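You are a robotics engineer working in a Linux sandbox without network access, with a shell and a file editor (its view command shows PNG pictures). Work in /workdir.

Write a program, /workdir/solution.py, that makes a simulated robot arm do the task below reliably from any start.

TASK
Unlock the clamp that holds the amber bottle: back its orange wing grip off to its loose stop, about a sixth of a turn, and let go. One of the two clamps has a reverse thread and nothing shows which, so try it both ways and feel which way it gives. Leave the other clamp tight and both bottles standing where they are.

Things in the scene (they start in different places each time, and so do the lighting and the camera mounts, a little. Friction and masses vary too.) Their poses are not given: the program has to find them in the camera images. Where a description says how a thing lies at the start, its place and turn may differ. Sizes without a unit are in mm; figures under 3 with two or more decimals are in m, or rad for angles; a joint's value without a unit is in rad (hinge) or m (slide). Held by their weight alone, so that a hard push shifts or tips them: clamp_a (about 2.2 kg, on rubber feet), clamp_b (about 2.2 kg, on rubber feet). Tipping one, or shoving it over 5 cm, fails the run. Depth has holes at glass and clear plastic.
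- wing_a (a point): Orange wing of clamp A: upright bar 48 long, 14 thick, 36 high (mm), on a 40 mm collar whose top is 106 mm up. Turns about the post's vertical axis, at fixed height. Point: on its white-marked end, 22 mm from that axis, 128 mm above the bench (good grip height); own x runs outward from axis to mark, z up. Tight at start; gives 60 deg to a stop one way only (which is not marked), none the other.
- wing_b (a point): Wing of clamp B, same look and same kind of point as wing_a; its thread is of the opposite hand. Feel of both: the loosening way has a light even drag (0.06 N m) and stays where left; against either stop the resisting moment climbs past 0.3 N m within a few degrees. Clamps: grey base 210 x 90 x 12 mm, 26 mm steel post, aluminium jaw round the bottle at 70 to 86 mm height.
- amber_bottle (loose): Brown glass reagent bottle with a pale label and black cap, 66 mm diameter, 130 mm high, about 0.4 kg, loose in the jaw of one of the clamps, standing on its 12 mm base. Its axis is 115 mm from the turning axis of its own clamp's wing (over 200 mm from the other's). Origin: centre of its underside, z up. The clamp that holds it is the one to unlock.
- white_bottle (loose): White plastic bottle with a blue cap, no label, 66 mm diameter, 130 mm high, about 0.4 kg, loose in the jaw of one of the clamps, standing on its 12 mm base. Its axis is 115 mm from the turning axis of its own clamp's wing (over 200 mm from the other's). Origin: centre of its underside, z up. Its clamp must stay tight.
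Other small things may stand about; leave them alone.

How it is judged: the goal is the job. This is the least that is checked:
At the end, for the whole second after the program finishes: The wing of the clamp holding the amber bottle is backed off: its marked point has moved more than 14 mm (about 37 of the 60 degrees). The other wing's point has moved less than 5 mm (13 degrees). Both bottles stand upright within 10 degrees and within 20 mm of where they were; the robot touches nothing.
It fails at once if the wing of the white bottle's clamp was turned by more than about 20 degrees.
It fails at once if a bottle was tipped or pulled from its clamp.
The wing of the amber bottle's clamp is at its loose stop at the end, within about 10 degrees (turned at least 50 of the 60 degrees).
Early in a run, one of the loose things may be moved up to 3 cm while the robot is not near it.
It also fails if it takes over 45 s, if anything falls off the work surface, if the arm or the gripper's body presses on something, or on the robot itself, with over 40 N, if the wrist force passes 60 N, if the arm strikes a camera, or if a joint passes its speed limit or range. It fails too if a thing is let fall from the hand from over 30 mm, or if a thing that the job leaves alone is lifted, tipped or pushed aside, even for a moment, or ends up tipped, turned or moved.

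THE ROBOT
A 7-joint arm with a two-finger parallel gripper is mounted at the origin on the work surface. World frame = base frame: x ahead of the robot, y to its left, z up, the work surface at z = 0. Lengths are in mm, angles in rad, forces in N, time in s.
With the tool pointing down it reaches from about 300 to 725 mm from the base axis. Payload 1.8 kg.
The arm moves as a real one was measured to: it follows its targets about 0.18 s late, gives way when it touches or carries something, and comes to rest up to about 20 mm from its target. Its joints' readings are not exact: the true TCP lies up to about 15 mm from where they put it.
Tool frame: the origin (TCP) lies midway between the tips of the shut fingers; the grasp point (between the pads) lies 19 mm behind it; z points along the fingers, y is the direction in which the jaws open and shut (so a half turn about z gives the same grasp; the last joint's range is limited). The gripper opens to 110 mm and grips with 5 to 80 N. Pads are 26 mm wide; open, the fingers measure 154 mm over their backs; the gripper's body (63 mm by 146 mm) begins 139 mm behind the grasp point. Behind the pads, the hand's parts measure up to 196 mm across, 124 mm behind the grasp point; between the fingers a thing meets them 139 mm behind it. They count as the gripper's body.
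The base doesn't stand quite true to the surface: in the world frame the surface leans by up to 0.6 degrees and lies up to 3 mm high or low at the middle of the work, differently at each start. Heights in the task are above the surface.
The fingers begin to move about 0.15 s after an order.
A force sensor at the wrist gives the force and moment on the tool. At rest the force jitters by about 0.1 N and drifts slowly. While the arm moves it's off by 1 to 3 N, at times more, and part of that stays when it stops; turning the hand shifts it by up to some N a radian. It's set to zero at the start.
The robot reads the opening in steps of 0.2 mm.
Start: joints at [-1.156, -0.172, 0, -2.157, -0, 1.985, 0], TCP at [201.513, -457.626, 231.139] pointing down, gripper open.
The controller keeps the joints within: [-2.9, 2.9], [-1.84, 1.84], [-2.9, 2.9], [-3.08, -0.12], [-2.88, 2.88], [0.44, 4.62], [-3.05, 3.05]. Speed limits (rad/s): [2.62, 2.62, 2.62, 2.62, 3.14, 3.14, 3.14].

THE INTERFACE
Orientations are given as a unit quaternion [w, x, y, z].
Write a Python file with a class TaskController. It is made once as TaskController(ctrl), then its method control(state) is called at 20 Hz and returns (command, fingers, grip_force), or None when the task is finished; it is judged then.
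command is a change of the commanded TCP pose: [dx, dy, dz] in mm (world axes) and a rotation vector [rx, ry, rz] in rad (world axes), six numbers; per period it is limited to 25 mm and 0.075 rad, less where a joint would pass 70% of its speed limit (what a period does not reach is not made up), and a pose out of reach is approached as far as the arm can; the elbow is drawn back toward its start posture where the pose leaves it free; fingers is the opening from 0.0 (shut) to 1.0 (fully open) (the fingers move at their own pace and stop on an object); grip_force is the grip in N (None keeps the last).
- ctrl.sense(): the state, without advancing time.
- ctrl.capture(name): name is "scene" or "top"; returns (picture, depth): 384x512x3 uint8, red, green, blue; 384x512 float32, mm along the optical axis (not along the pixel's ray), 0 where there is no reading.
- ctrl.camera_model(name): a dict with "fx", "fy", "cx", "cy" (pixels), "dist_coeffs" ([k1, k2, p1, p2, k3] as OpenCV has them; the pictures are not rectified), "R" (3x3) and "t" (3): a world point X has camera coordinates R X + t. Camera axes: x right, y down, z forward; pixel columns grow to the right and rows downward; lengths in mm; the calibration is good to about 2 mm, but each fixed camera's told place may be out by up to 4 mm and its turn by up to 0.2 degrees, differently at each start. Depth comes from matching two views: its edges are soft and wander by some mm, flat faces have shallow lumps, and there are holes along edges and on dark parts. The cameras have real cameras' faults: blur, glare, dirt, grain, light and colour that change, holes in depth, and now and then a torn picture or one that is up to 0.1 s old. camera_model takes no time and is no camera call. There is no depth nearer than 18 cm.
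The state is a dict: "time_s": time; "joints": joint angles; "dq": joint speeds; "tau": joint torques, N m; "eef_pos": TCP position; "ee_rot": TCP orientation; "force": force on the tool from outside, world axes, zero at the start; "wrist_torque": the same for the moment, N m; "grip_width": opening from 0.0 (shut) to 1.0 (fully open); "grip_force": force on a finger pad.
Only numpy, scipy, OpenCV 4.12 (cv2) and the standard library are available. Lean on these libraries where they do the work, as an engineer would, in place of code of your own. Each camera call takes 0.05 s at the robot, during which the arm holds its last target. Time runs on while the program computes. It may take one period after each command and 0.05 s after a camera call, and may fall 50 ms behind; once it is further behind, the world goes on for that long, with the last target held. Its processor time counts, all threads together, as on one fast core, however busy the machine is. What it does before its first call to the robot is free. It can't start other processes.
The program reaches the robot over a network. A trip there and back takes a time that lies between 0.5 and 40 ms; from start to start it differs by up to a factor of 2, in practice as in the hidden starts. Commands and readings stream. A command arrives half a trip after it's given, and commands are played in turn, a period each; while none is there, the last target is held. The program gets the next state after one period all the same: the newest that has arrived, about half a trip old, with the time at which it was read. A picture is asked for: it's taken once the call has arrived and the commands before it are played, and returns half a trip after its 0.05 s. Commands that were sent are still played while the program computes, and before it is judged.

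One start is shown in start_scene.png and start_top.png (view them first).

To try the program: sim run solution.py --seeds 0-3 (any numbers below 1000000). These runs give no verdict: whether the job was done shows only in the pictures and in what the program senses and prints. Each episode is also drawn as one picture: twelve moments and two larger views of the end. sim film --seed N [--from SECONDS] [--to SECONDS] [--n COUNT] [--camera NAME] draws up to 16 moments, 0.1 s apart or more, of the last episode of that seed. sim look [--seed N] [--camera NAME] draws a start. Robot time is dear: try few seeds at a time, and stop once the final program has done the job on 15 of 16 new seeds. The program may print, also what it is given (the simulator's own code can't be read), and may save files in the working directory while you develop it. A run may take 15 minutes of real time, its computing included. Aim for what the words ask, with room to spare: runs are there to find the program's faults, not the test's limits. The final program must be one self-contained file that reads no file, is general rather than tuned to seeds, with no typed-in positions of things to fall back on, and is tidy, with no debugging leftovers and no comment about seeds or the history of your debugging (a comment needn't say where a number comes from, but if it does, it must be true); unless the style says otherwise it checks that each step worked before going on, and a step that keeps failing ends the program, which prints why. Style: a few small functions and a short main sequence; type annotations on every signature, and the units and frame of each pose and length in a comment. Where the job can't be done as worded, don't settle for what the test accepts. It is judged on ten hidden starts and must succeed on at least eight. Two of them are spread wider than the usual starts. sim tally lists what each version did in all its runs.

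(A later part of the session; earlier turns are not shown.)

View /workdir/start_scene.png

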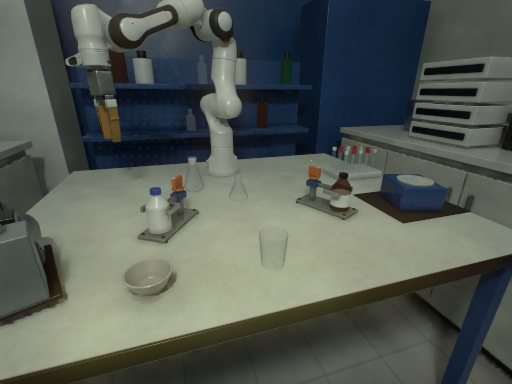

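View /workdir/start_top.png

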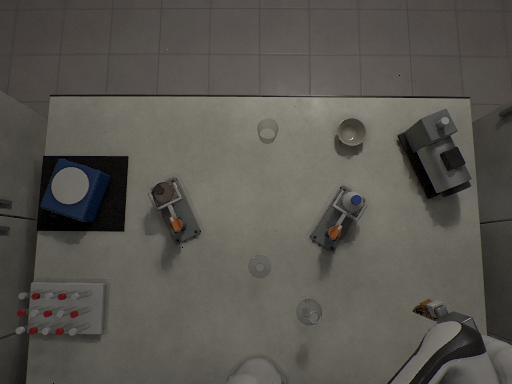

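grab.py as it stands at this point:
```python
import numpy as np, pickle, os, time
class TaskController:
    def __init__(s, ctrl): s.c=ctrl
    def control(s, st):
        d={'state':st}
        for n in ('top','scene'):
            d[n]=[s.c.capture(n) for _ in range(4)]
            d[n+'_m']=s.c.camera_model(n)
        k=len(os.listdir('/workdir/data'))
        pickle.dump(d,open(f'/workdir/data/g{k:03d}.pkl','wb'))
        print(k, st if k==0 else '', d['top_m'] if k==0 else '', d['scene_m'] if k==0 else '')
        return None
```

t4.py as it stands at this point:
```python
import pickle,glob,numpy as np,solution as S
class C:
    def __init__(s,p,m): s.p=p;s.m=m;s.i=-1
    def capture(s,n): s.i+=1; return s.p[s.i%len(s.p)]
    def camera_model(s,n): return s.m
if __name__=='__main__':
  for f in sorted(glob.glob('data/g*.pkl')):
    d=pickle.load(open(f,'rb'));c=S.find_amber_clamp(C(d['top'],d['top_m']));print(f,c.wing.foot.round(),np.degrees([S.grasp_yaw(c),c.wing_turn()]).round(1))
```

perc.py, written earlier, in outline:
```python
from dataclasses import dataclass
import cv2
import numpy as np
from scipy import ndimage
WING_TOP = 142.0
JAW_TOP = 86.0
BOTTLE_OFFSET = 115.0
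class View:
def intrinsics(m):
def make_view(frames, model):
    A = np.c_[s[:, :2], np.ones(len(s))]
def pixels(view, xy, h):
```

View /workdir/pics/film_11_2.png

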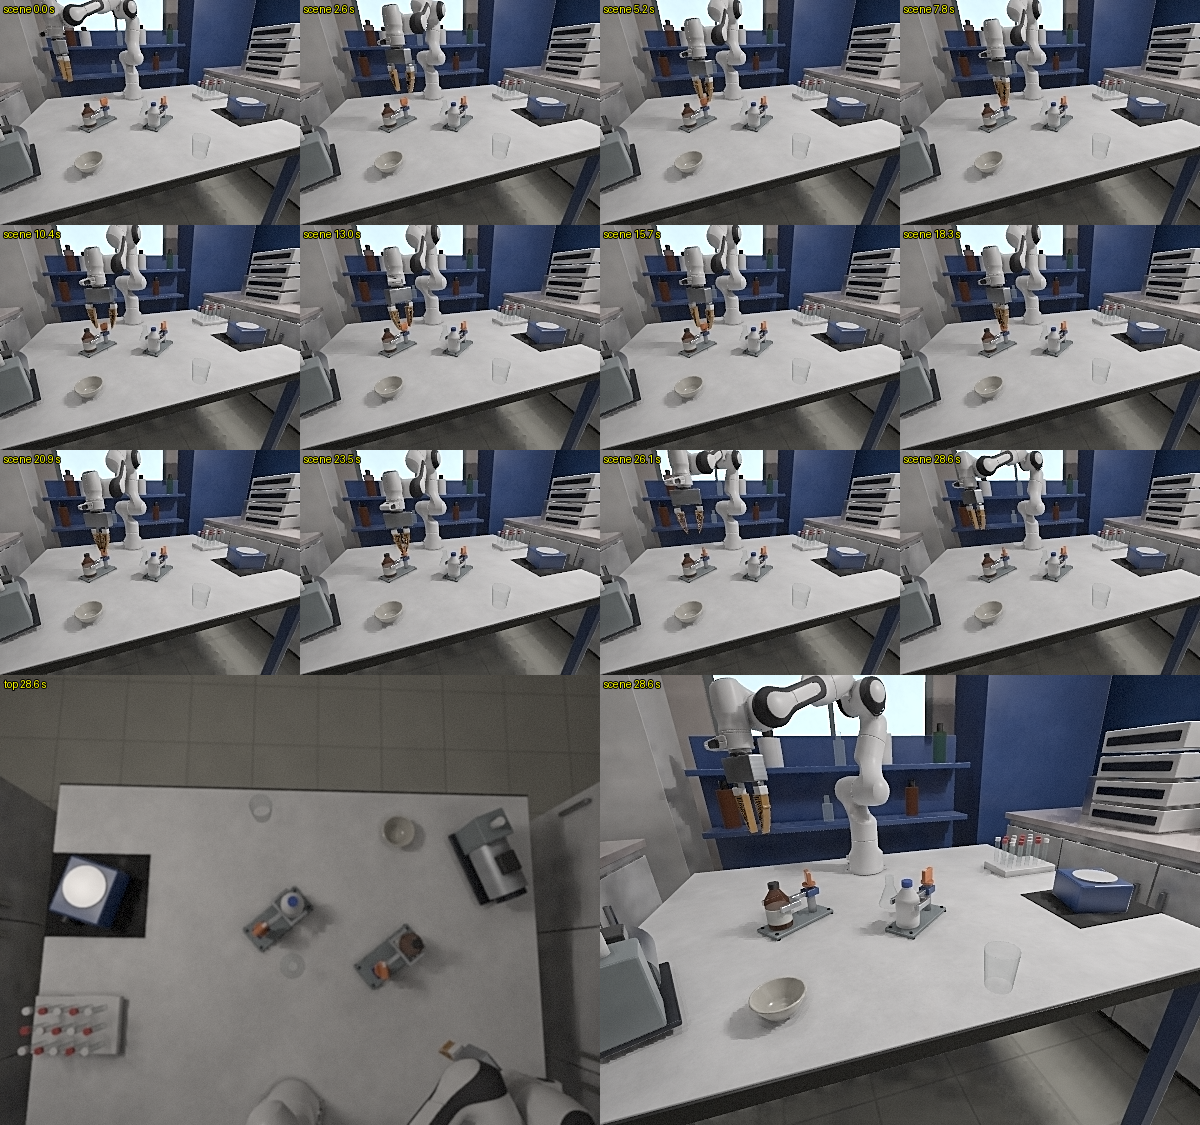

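```bash
cd /workdir; cat > grab.py <<'E'
import pickle
class TaskController:
    def __init__(s, ctrl): s.c=ctrl
    def control(s, st):
        m=s.c.camera_model('top'); n='h_%d'%(abs(m['t'][0]*1e3+m['t'][1]*1e3)%1e5); print(n)
        pickle.dump({'top':[s.c.capture('top') for _ in range(5)],'top_m':m},open(f'/workdir/data/{n}.pkl','wb'))
E
sim run grab.py --seeds 100-139 | grep -E "^seed [0-9]+:|h_" | paste - - | awk '{print $2,$NF}' > hseeds.txt
cat > t6.py <<'E'
import pickle,glob,numpy as np,cv2,solution as S
from t4 import C
ims=[]
for line in open('hseeds.txt'):
    sd,n=line.split();d=pickle.load(open(f'data/{n}.pkl','rb'))
    cl=sorted(S.find_clamps(C(d['top'],d['top_m'])),key=lambda c:-c.cap.warmth)
    print(sd,' | '.join('%4.0f %4.0f yaw %4.0f dt %4.1f d %3.0f wing %2.0fx%2.0f %.2f cap %2.0fx%2.0f %5.2f'%(*c.wing.foot[:2],np.degrees(S.yaw_of(c.cap.foot-c.wing.foot)),np.degrees(c.wing_turn()),np.linalg.norm(c.cap.foot-c.wing.foot),c.wing.length,c.wing.width,c.wing.warmth,c.cap.length,c.cap.width,c.cap.warmth) for c in cl),'' if len(cl)==2 else 'MISSING')
    im=d['top'][0][0][...,::-1].copy();m=d['top_m']
    if cl:
        p=m['R']@(cl[0].wing.foot+[0,0,142])+m['t'];cv2.circle(im,(int(m['fx']*p[0]/p[2]+m['cx']),int(m['fy']*p[1]/p[2]+m['cy'])),14,(0,255,0),1)
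    im=im[120:320,100:420].copy();cv2.putText(im,sd,(2,14),0,.5,(0,0,255));ims.append(im)
cv2.imwrite('z1.png',np.vstack([np.hstack(ims[i:i+5]) for i in range(0,40,5)]))
E
python3 t6.py
```

View /workdir/z1.png

```text
100:  496  239 yaw  -41 dt  1.1 d 114 wing 38x13 0.30 cap 27x26  0.01 |  537 -133 yaw    4 dt  4.5 d 112 wing 41x15 0.31 cap 29x26 -0.35 
101:  528  174 yaw   10 dt  0.7 d 116 wing 44x14 0.32 cap 28x25  0.00 |  555 -177 yaw   26 dt -0.0 d 112 wing 38x14 0.29 cap 28x26 -0.33 
102:  571 -196 yaw    5 dt  4.8 d 113 wing 44x15 0.19 cap 28x27 -0.01 |  484  197 yaw   -9 dt  1.4 d 114 wing 43x14 0.29 cap 28x27 -0.29 
103:  523 -234 yaw   24 dt -7.0 d 114 wing 40x17 0.26 cap 28x26  0.01 |  387  205 yaw    9 dt -1.3 d 114 wing 40x14 0.29 cap 28x27 -0.20 
104:  542  157 yaw  -15 dt  2.6 d 115 wing 41x16 0.31 cap 28x26  0.09 |  591 -105 yaw   16 dt  4.2 d 111 wing 39x14 0.32 cap 32x29 -0.31 
105:  478 -177 yaw   -1 dt  1.2 d 113 wing 39x14 0.31 cap 27x26  0.03 |  540  278 yaw   -2 dt -5.1 d 115 wing 37x15 0.24 cap 29x26 -0.18 
106:  453   95 yaw    1 dt  4.5 d 113 wing 37x14 0.24 cap 28x26  0.01 |  572 -262 yaw   16 dt -0.9 d 114 wing 39x15 0.33 cap 27x25 -0.36 
107:  567  113 yaw    1 dt  1.2 d 116 wing 38x14 0.33 cap 28x27  0.00 |  438 -319 yaw    7 dt  3.2 d 114 wing 40x14 0.31 cap 28x26 -0.35 
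108:  553  139 yaw  -29 dt -2.4 d 114 wing 40x14 0.24 cap 28x26  0.01 |  443 -159 yaw   21 dt -0.3 d 114 wing 40x14 0.27 cap 30x27 -0.24 
109:  543 -237 yaw  -22 dt -0.2 d 115 wing 44x14 0.27 cap 27x25  0.02 |  534  106 yaw   11 dt  5.8 d 113 wing 39x14 0.29 cap 31x27 -0.31 
110:  467 -197 yaw   -2 dt -0.9 d 113 wing 39x14 0.22 cap 30x26  0.02 |  671  138 yaw   17 dt  1.4 d 113 wing 42x12 0.28 cap 28x25 -0.25 
111:  467 -166 yaw   20 dt -5.1 d 114 wing 36x16 0.31 cap 28x26  0.02 |  430  232 yaw    3 dt -6.8 d 113 wing 40x15 0.35 cap 30x27 -0.38 
112:  451  116 yaw  -29 dt  8.5 d 114 wing 38x16 0.29 cap 27x26  0.02 |  480 -155 yaw   -6 dt  6.7 d 116 wing 40x15 0.31 cap 31x28 -0.26 
113:  578  -36 yaw    3 dt -1.6 d 119 wing 42x13 0.30 cap 29x26  0.00 |  418  232 yaw   29 dt -1.4 d 115 wing 39x14 0.33 cap 30x28 -0.34 
114:  376  180 yaw   31 dt -4.1 d 116 wing 40x14 0.34 cap 28x26  0.06 |  539 -124 yaw   43 dt  0.5 d 111 wing 41x16 0.35 cap 28x25 -0.35 
115:  562  124 yaw   -5 dt  6.1 d 114 wing 41x16 0.19 cap 29x26 -0.02 |  471 -311 yaw   19 dt  5.3 d 112 wing 43x15 0.26 cap 30x27 -0.26 
116:  448 -220 yaw  -14 dt -1.7 d 115 wing 37x11 0.25 cap 28x26 -0.03 |  527  187 yaw    9 dt  6.3 d 115 wing 41x14 0.18 cap 27x26 -0.27 
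117:  533  238 yaw  -22 dt -8.5 d 117 wing 37x13 0.32 cap 29x26  0.04 |  608 -159 yaw  -12 dt -4.0 d 114 wing 44x15 0.30 cap 28x25 -0.33 
118:  595  182 yaw   31 dt -7.0 d 116 wing 46x13 0.24 cap 29x27  0.01 |  591 -288 yaw  -10 dt  3.3 d 111 wing 44x16 0.27 cap 29x26 -0.30 
119:  525 -211 yaw  -20 dt -4.0 d 115 wing 42x16 0.30 cap 28x26  0.00 |  496  238 yaw  -13 dt -0.1 d 113 wing 40x17 0.32 cap 31x26 -0.33 
120:  388 -252 yaw  -22 dt -1.5 d 113 wing 36x14 0.19 cap 30x27  0.00 |  513   67 yaw   -4 dt -2.0 d 114 wing 40x12 0.28 cap 30x25 -0.33 
121:  435 -220 yaw   -7 dt -3.5 d 116 wing 41x13 0.34 cap 28x26  0.02 |  441  120 yaw    5 dt -6.2 d 114 wing 37x16 0.33 cap 29x27 -0.30 
122:  514 -215 yaw  -33 dt -6.7 d 113 wing 40x12 0.30 cap 29x26  0.00 |  567  139 yaw  -27 dt  3.4 d 114 wing 42x12 0.26 cap 29x24 -0.19 
123:  583   96 yaw   -3 dt  0.8 d 115 wing 42x13 0.30 cap 29x27  0.02 |  564 -228 yaw   -9 dt  4.7 d 116 wing 39x14 0.12 cap 31x23 -0.14 
124:  530  166 yaw   23 dt  0.9 d 114 wing 40x16 0.32 cap 28x27  0.01 |  620 -195 yaw   30 dt -1.5 d 115 wing 37x15 0.24 cap 29x28 -0.28 
125:  569 -100 yaw   44 dt  1.7 d 114 wing 41x15 0.25 cap 27x26 -0.01 |  525  274 yaw    5 dt  5.3 d 114 wing 41x16 0.14 cap 31x26 -0.26 
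126:  398  300 yaw   31 dt -1.7 d 114 wing 40x13 0.29 cap 29x27  0.00 |  378 -210 yaw   48 dt  2.3 d 116 wing 44x14 0.31 cap 33x28 -0.29 
127:  441 -207 yaw   -4 dt -6.9 d 116 wing 37x15 0.27 cap 27x26  0.01 |  546  135 yaw   -0 dt -4.9 d 115 wing 41x14 0.23 cap 29x27 -0.18 
128:  457  273 yaw   41 dt  1.4 d 114 wing 40x13 0.33 cap 29x26  0.01 |  531 -109 yaw   18 dt -4.6 d 115 wing 40x12 0.30 cap 30x27 -0.30 
129:  458  159 yaw  -17 dt -2.7 d 114 wing 39x13 0.30 cap 28x26 -0.01 |  463 -182 yaw   14 dt  5.4 d 110 wing 37x14 0.25 cap 29x26 -0.30 
130:  456  163 yaw   20 dt -8.0 d 115 wing 43x16 0.26 cap 29x27  0.01 |  619 -156 yaw   16 dt  1.2 d 114 wing 45x13 0.30 cap 27x25 -0.33 
131:  537 -134 yaw   18 dt -6.2 d 116 wing 44x14 0.29 cap 29x26 -0.00 |  537  228 yaw   -7 dt -3.5 d 115 wing 42x15 0.36 cap 31x24 -0.37 
132:  518  142 yaw   12 dt -5.4 d 114 wing 44x13 0.25 cap 28x26  0.01 |  520 -275 yaw    9 dt  9.1 d 116 wing 39x15 0.29 cap 28x27 -0.33 
133:  411 -222 yaw   -1 dt -1.6 d 112 wing 37x13 0.30 cap 29x26 -0.01 |  615  139 yaw  -19 dt -0.2 d 115 wing 36x12 0.31 cap 26x24 -0.36 
134:  514  -85 yaw    6 dt  4.8 d 114 wing 41x14 0.26 cap 28x26 -0.01 |  499  144 yaw   21 dt -3.7 d 115 wing 42x14 0.30 cap 30x27 -0.32 
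135:  500 -254 yaw   13 dt -6.6 d 114 wing 38x14 0.32 cap 28x27  0.02 |  454  140 yaw   42 dt -2.9 d 116 wing 40x15 0.30 cap 31x24 -0.30 
136:  488  188 yaw   -2 dt -0.3 d 115 wing 40x14 0.31 cap 29x26  0.01 |  637 -175 yaw  -17 dt -4.8 d 113 wing 41x14 0.27 cap 28x25 -0.31 
137:  468   47 yaw   17 dt  1.2 d 114 wing 39x14 0.28 cap 29x27  0.00 |  423 -270 yaw  -20 dt -3.8 d 114 wing 40x15 0.31 cap 30x27 -0.31 
138:  463 -248 yaw  -36 dt  1.4 d 116 wing 43x13 0.30 cap 28x27  0.00 |  542  153 yaw    7 dt  8.1 d 114 wing 41x16 0.30 cap 31x27 -0.30 
139:  425  240 yaw  -23 dt  1.9 d 112 wing 43x15 0.30 cap 29x26  0.01 |  488 -118 yaw  -24 dt  7.1 d 115 wing 38x15 0.29 cap 30x24 -0.27
```

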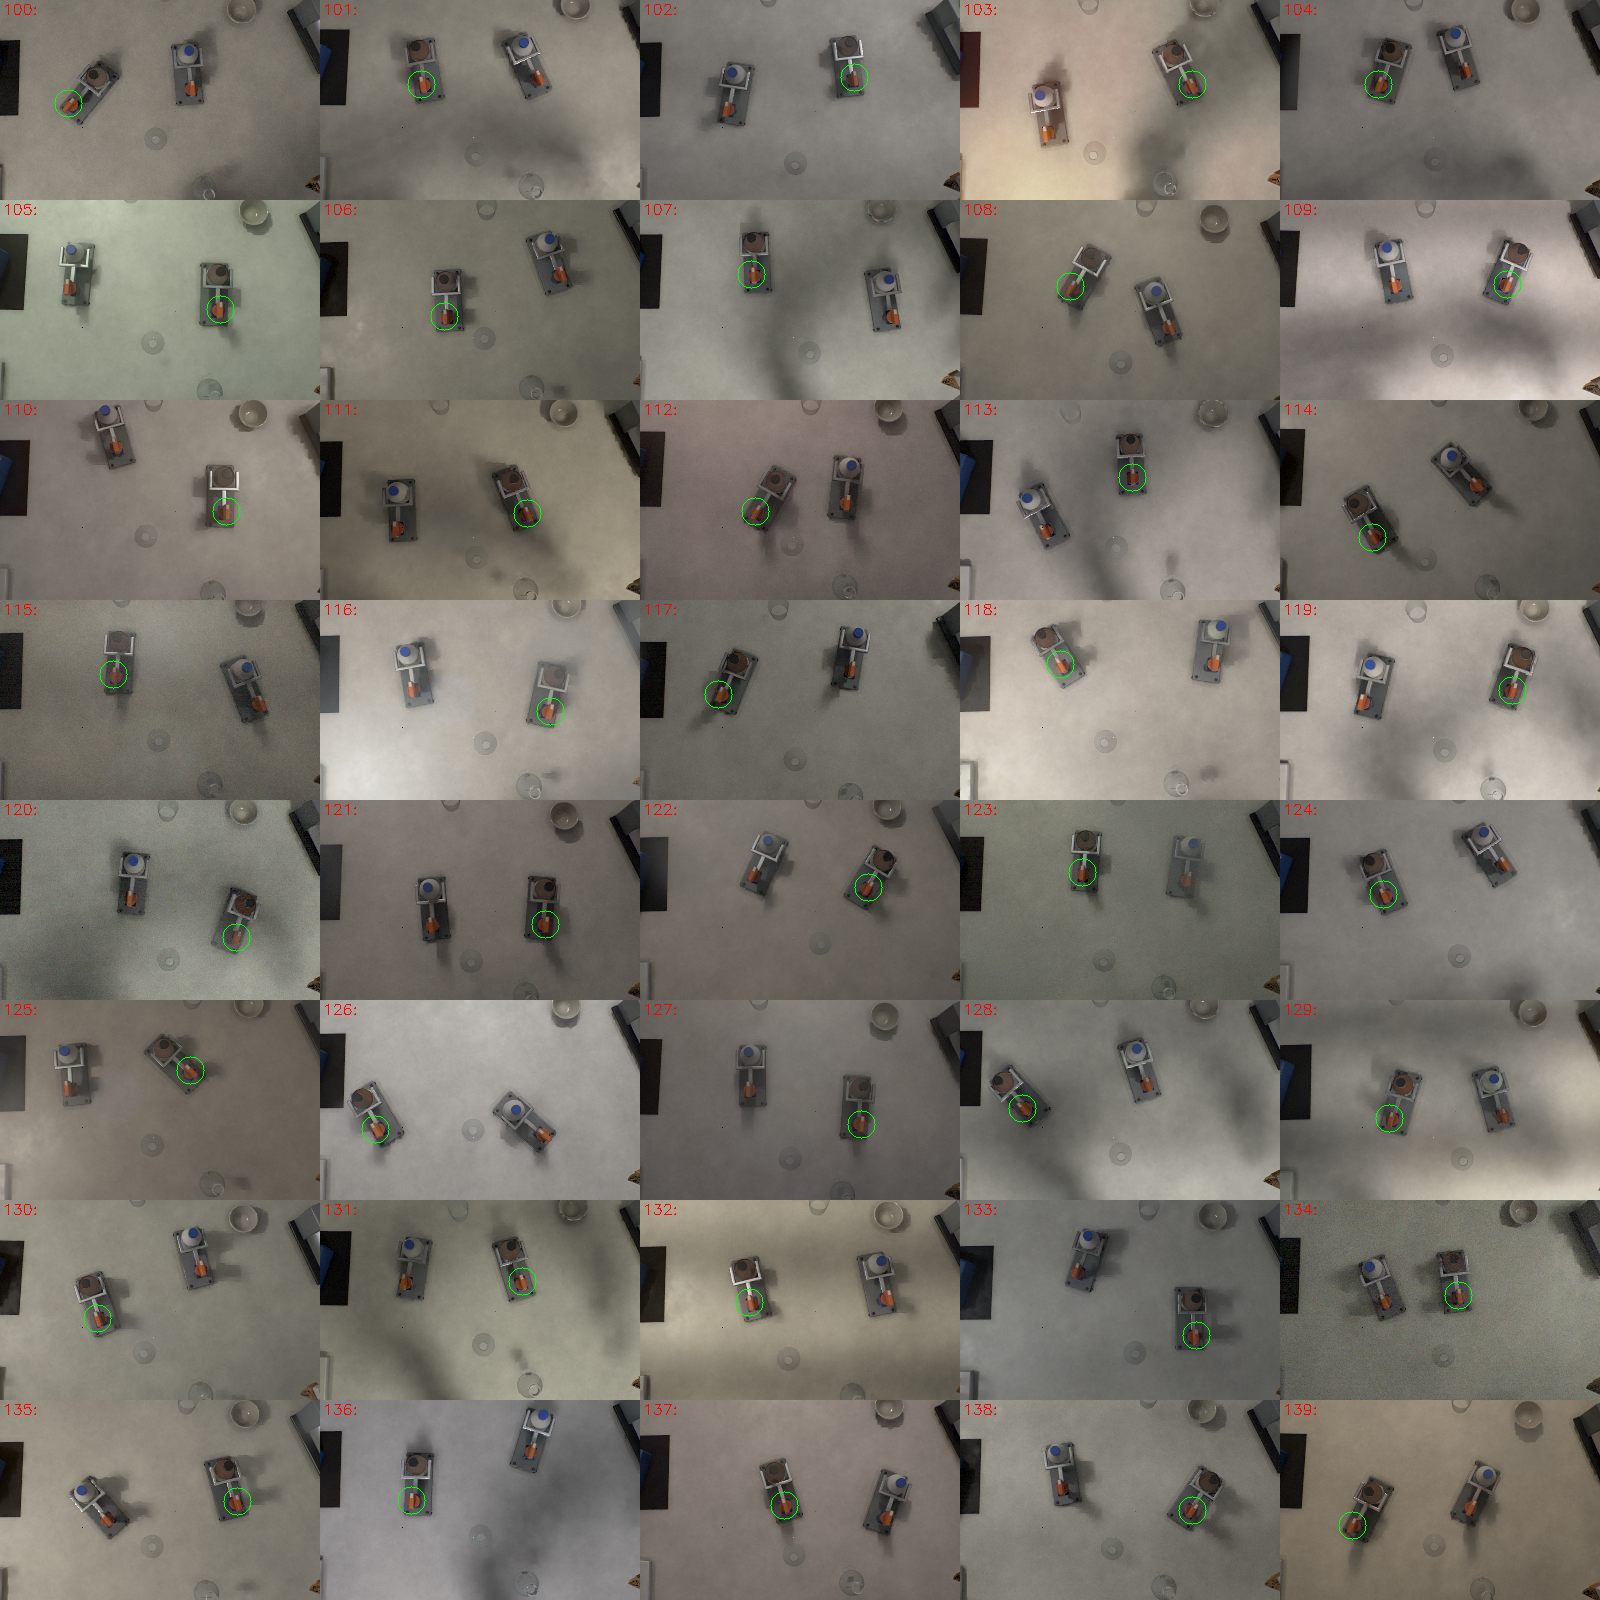

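```bash
cd /workdir; sim look --seed 137 --camera scene; cat > t7.py <<'E'
import pickle,numpy as np,cv2
from perc import *
rows=[]
for f in('g001','g004','g005','g007'):
    d=pickle.load(open(f'data/{f}.pkl','rb'));T=make_view(d['top'],d['top_m']);S=make_view(d['scene'],d['scene_m'])
    X,Y=np.meshgrid(np.arange(500,300,-.5),np.arange(100,-100,-.5),indexing='ij')
    vu=pixels(T,np.c_[X.ravel(),Y.ravel()],0).reshape(2,400,400).astype(np.float32)
    a=cv2.remap(T.colour.astype(np.uint8),vu[1],vu[0],2)
    # vertical plane through x=400: y horizontal, z vertical
    Z,Y=np.meshgrid(np.arange(180,-20,-.5),np.arange(-100,100,.5),indexing='ij')
    vu=pixels(S,np.c_[np.full(Z.size,395.),Y.ravel()],Z.ravel()).reshape(2,400,400).astype(np.float32)
    b=cv2.remap(S.colour.astype(np.uint8),vu[1],vu[0],2)
    a,b=[cv2.normalize(i,None,0,255,cv2.NORM_MINMAX) for i in(a,b)]
    for z in(0,100,120,140): cv2.line(b,(0,(180-z)*2),(60,(180-z)*2),(255,0,0));cv2.putText(b,str(z),(62,(180-z)*2),0,.4,(255,0,0))
    rows.append(np.vstack([a,b])[...,::-1])
cv2.imwrite('z1.png',np.hstack(rows))
E
python3 t7.py
```

View /workdir/z1.png

```text
picture: /workdir/pics/look_1.png
```

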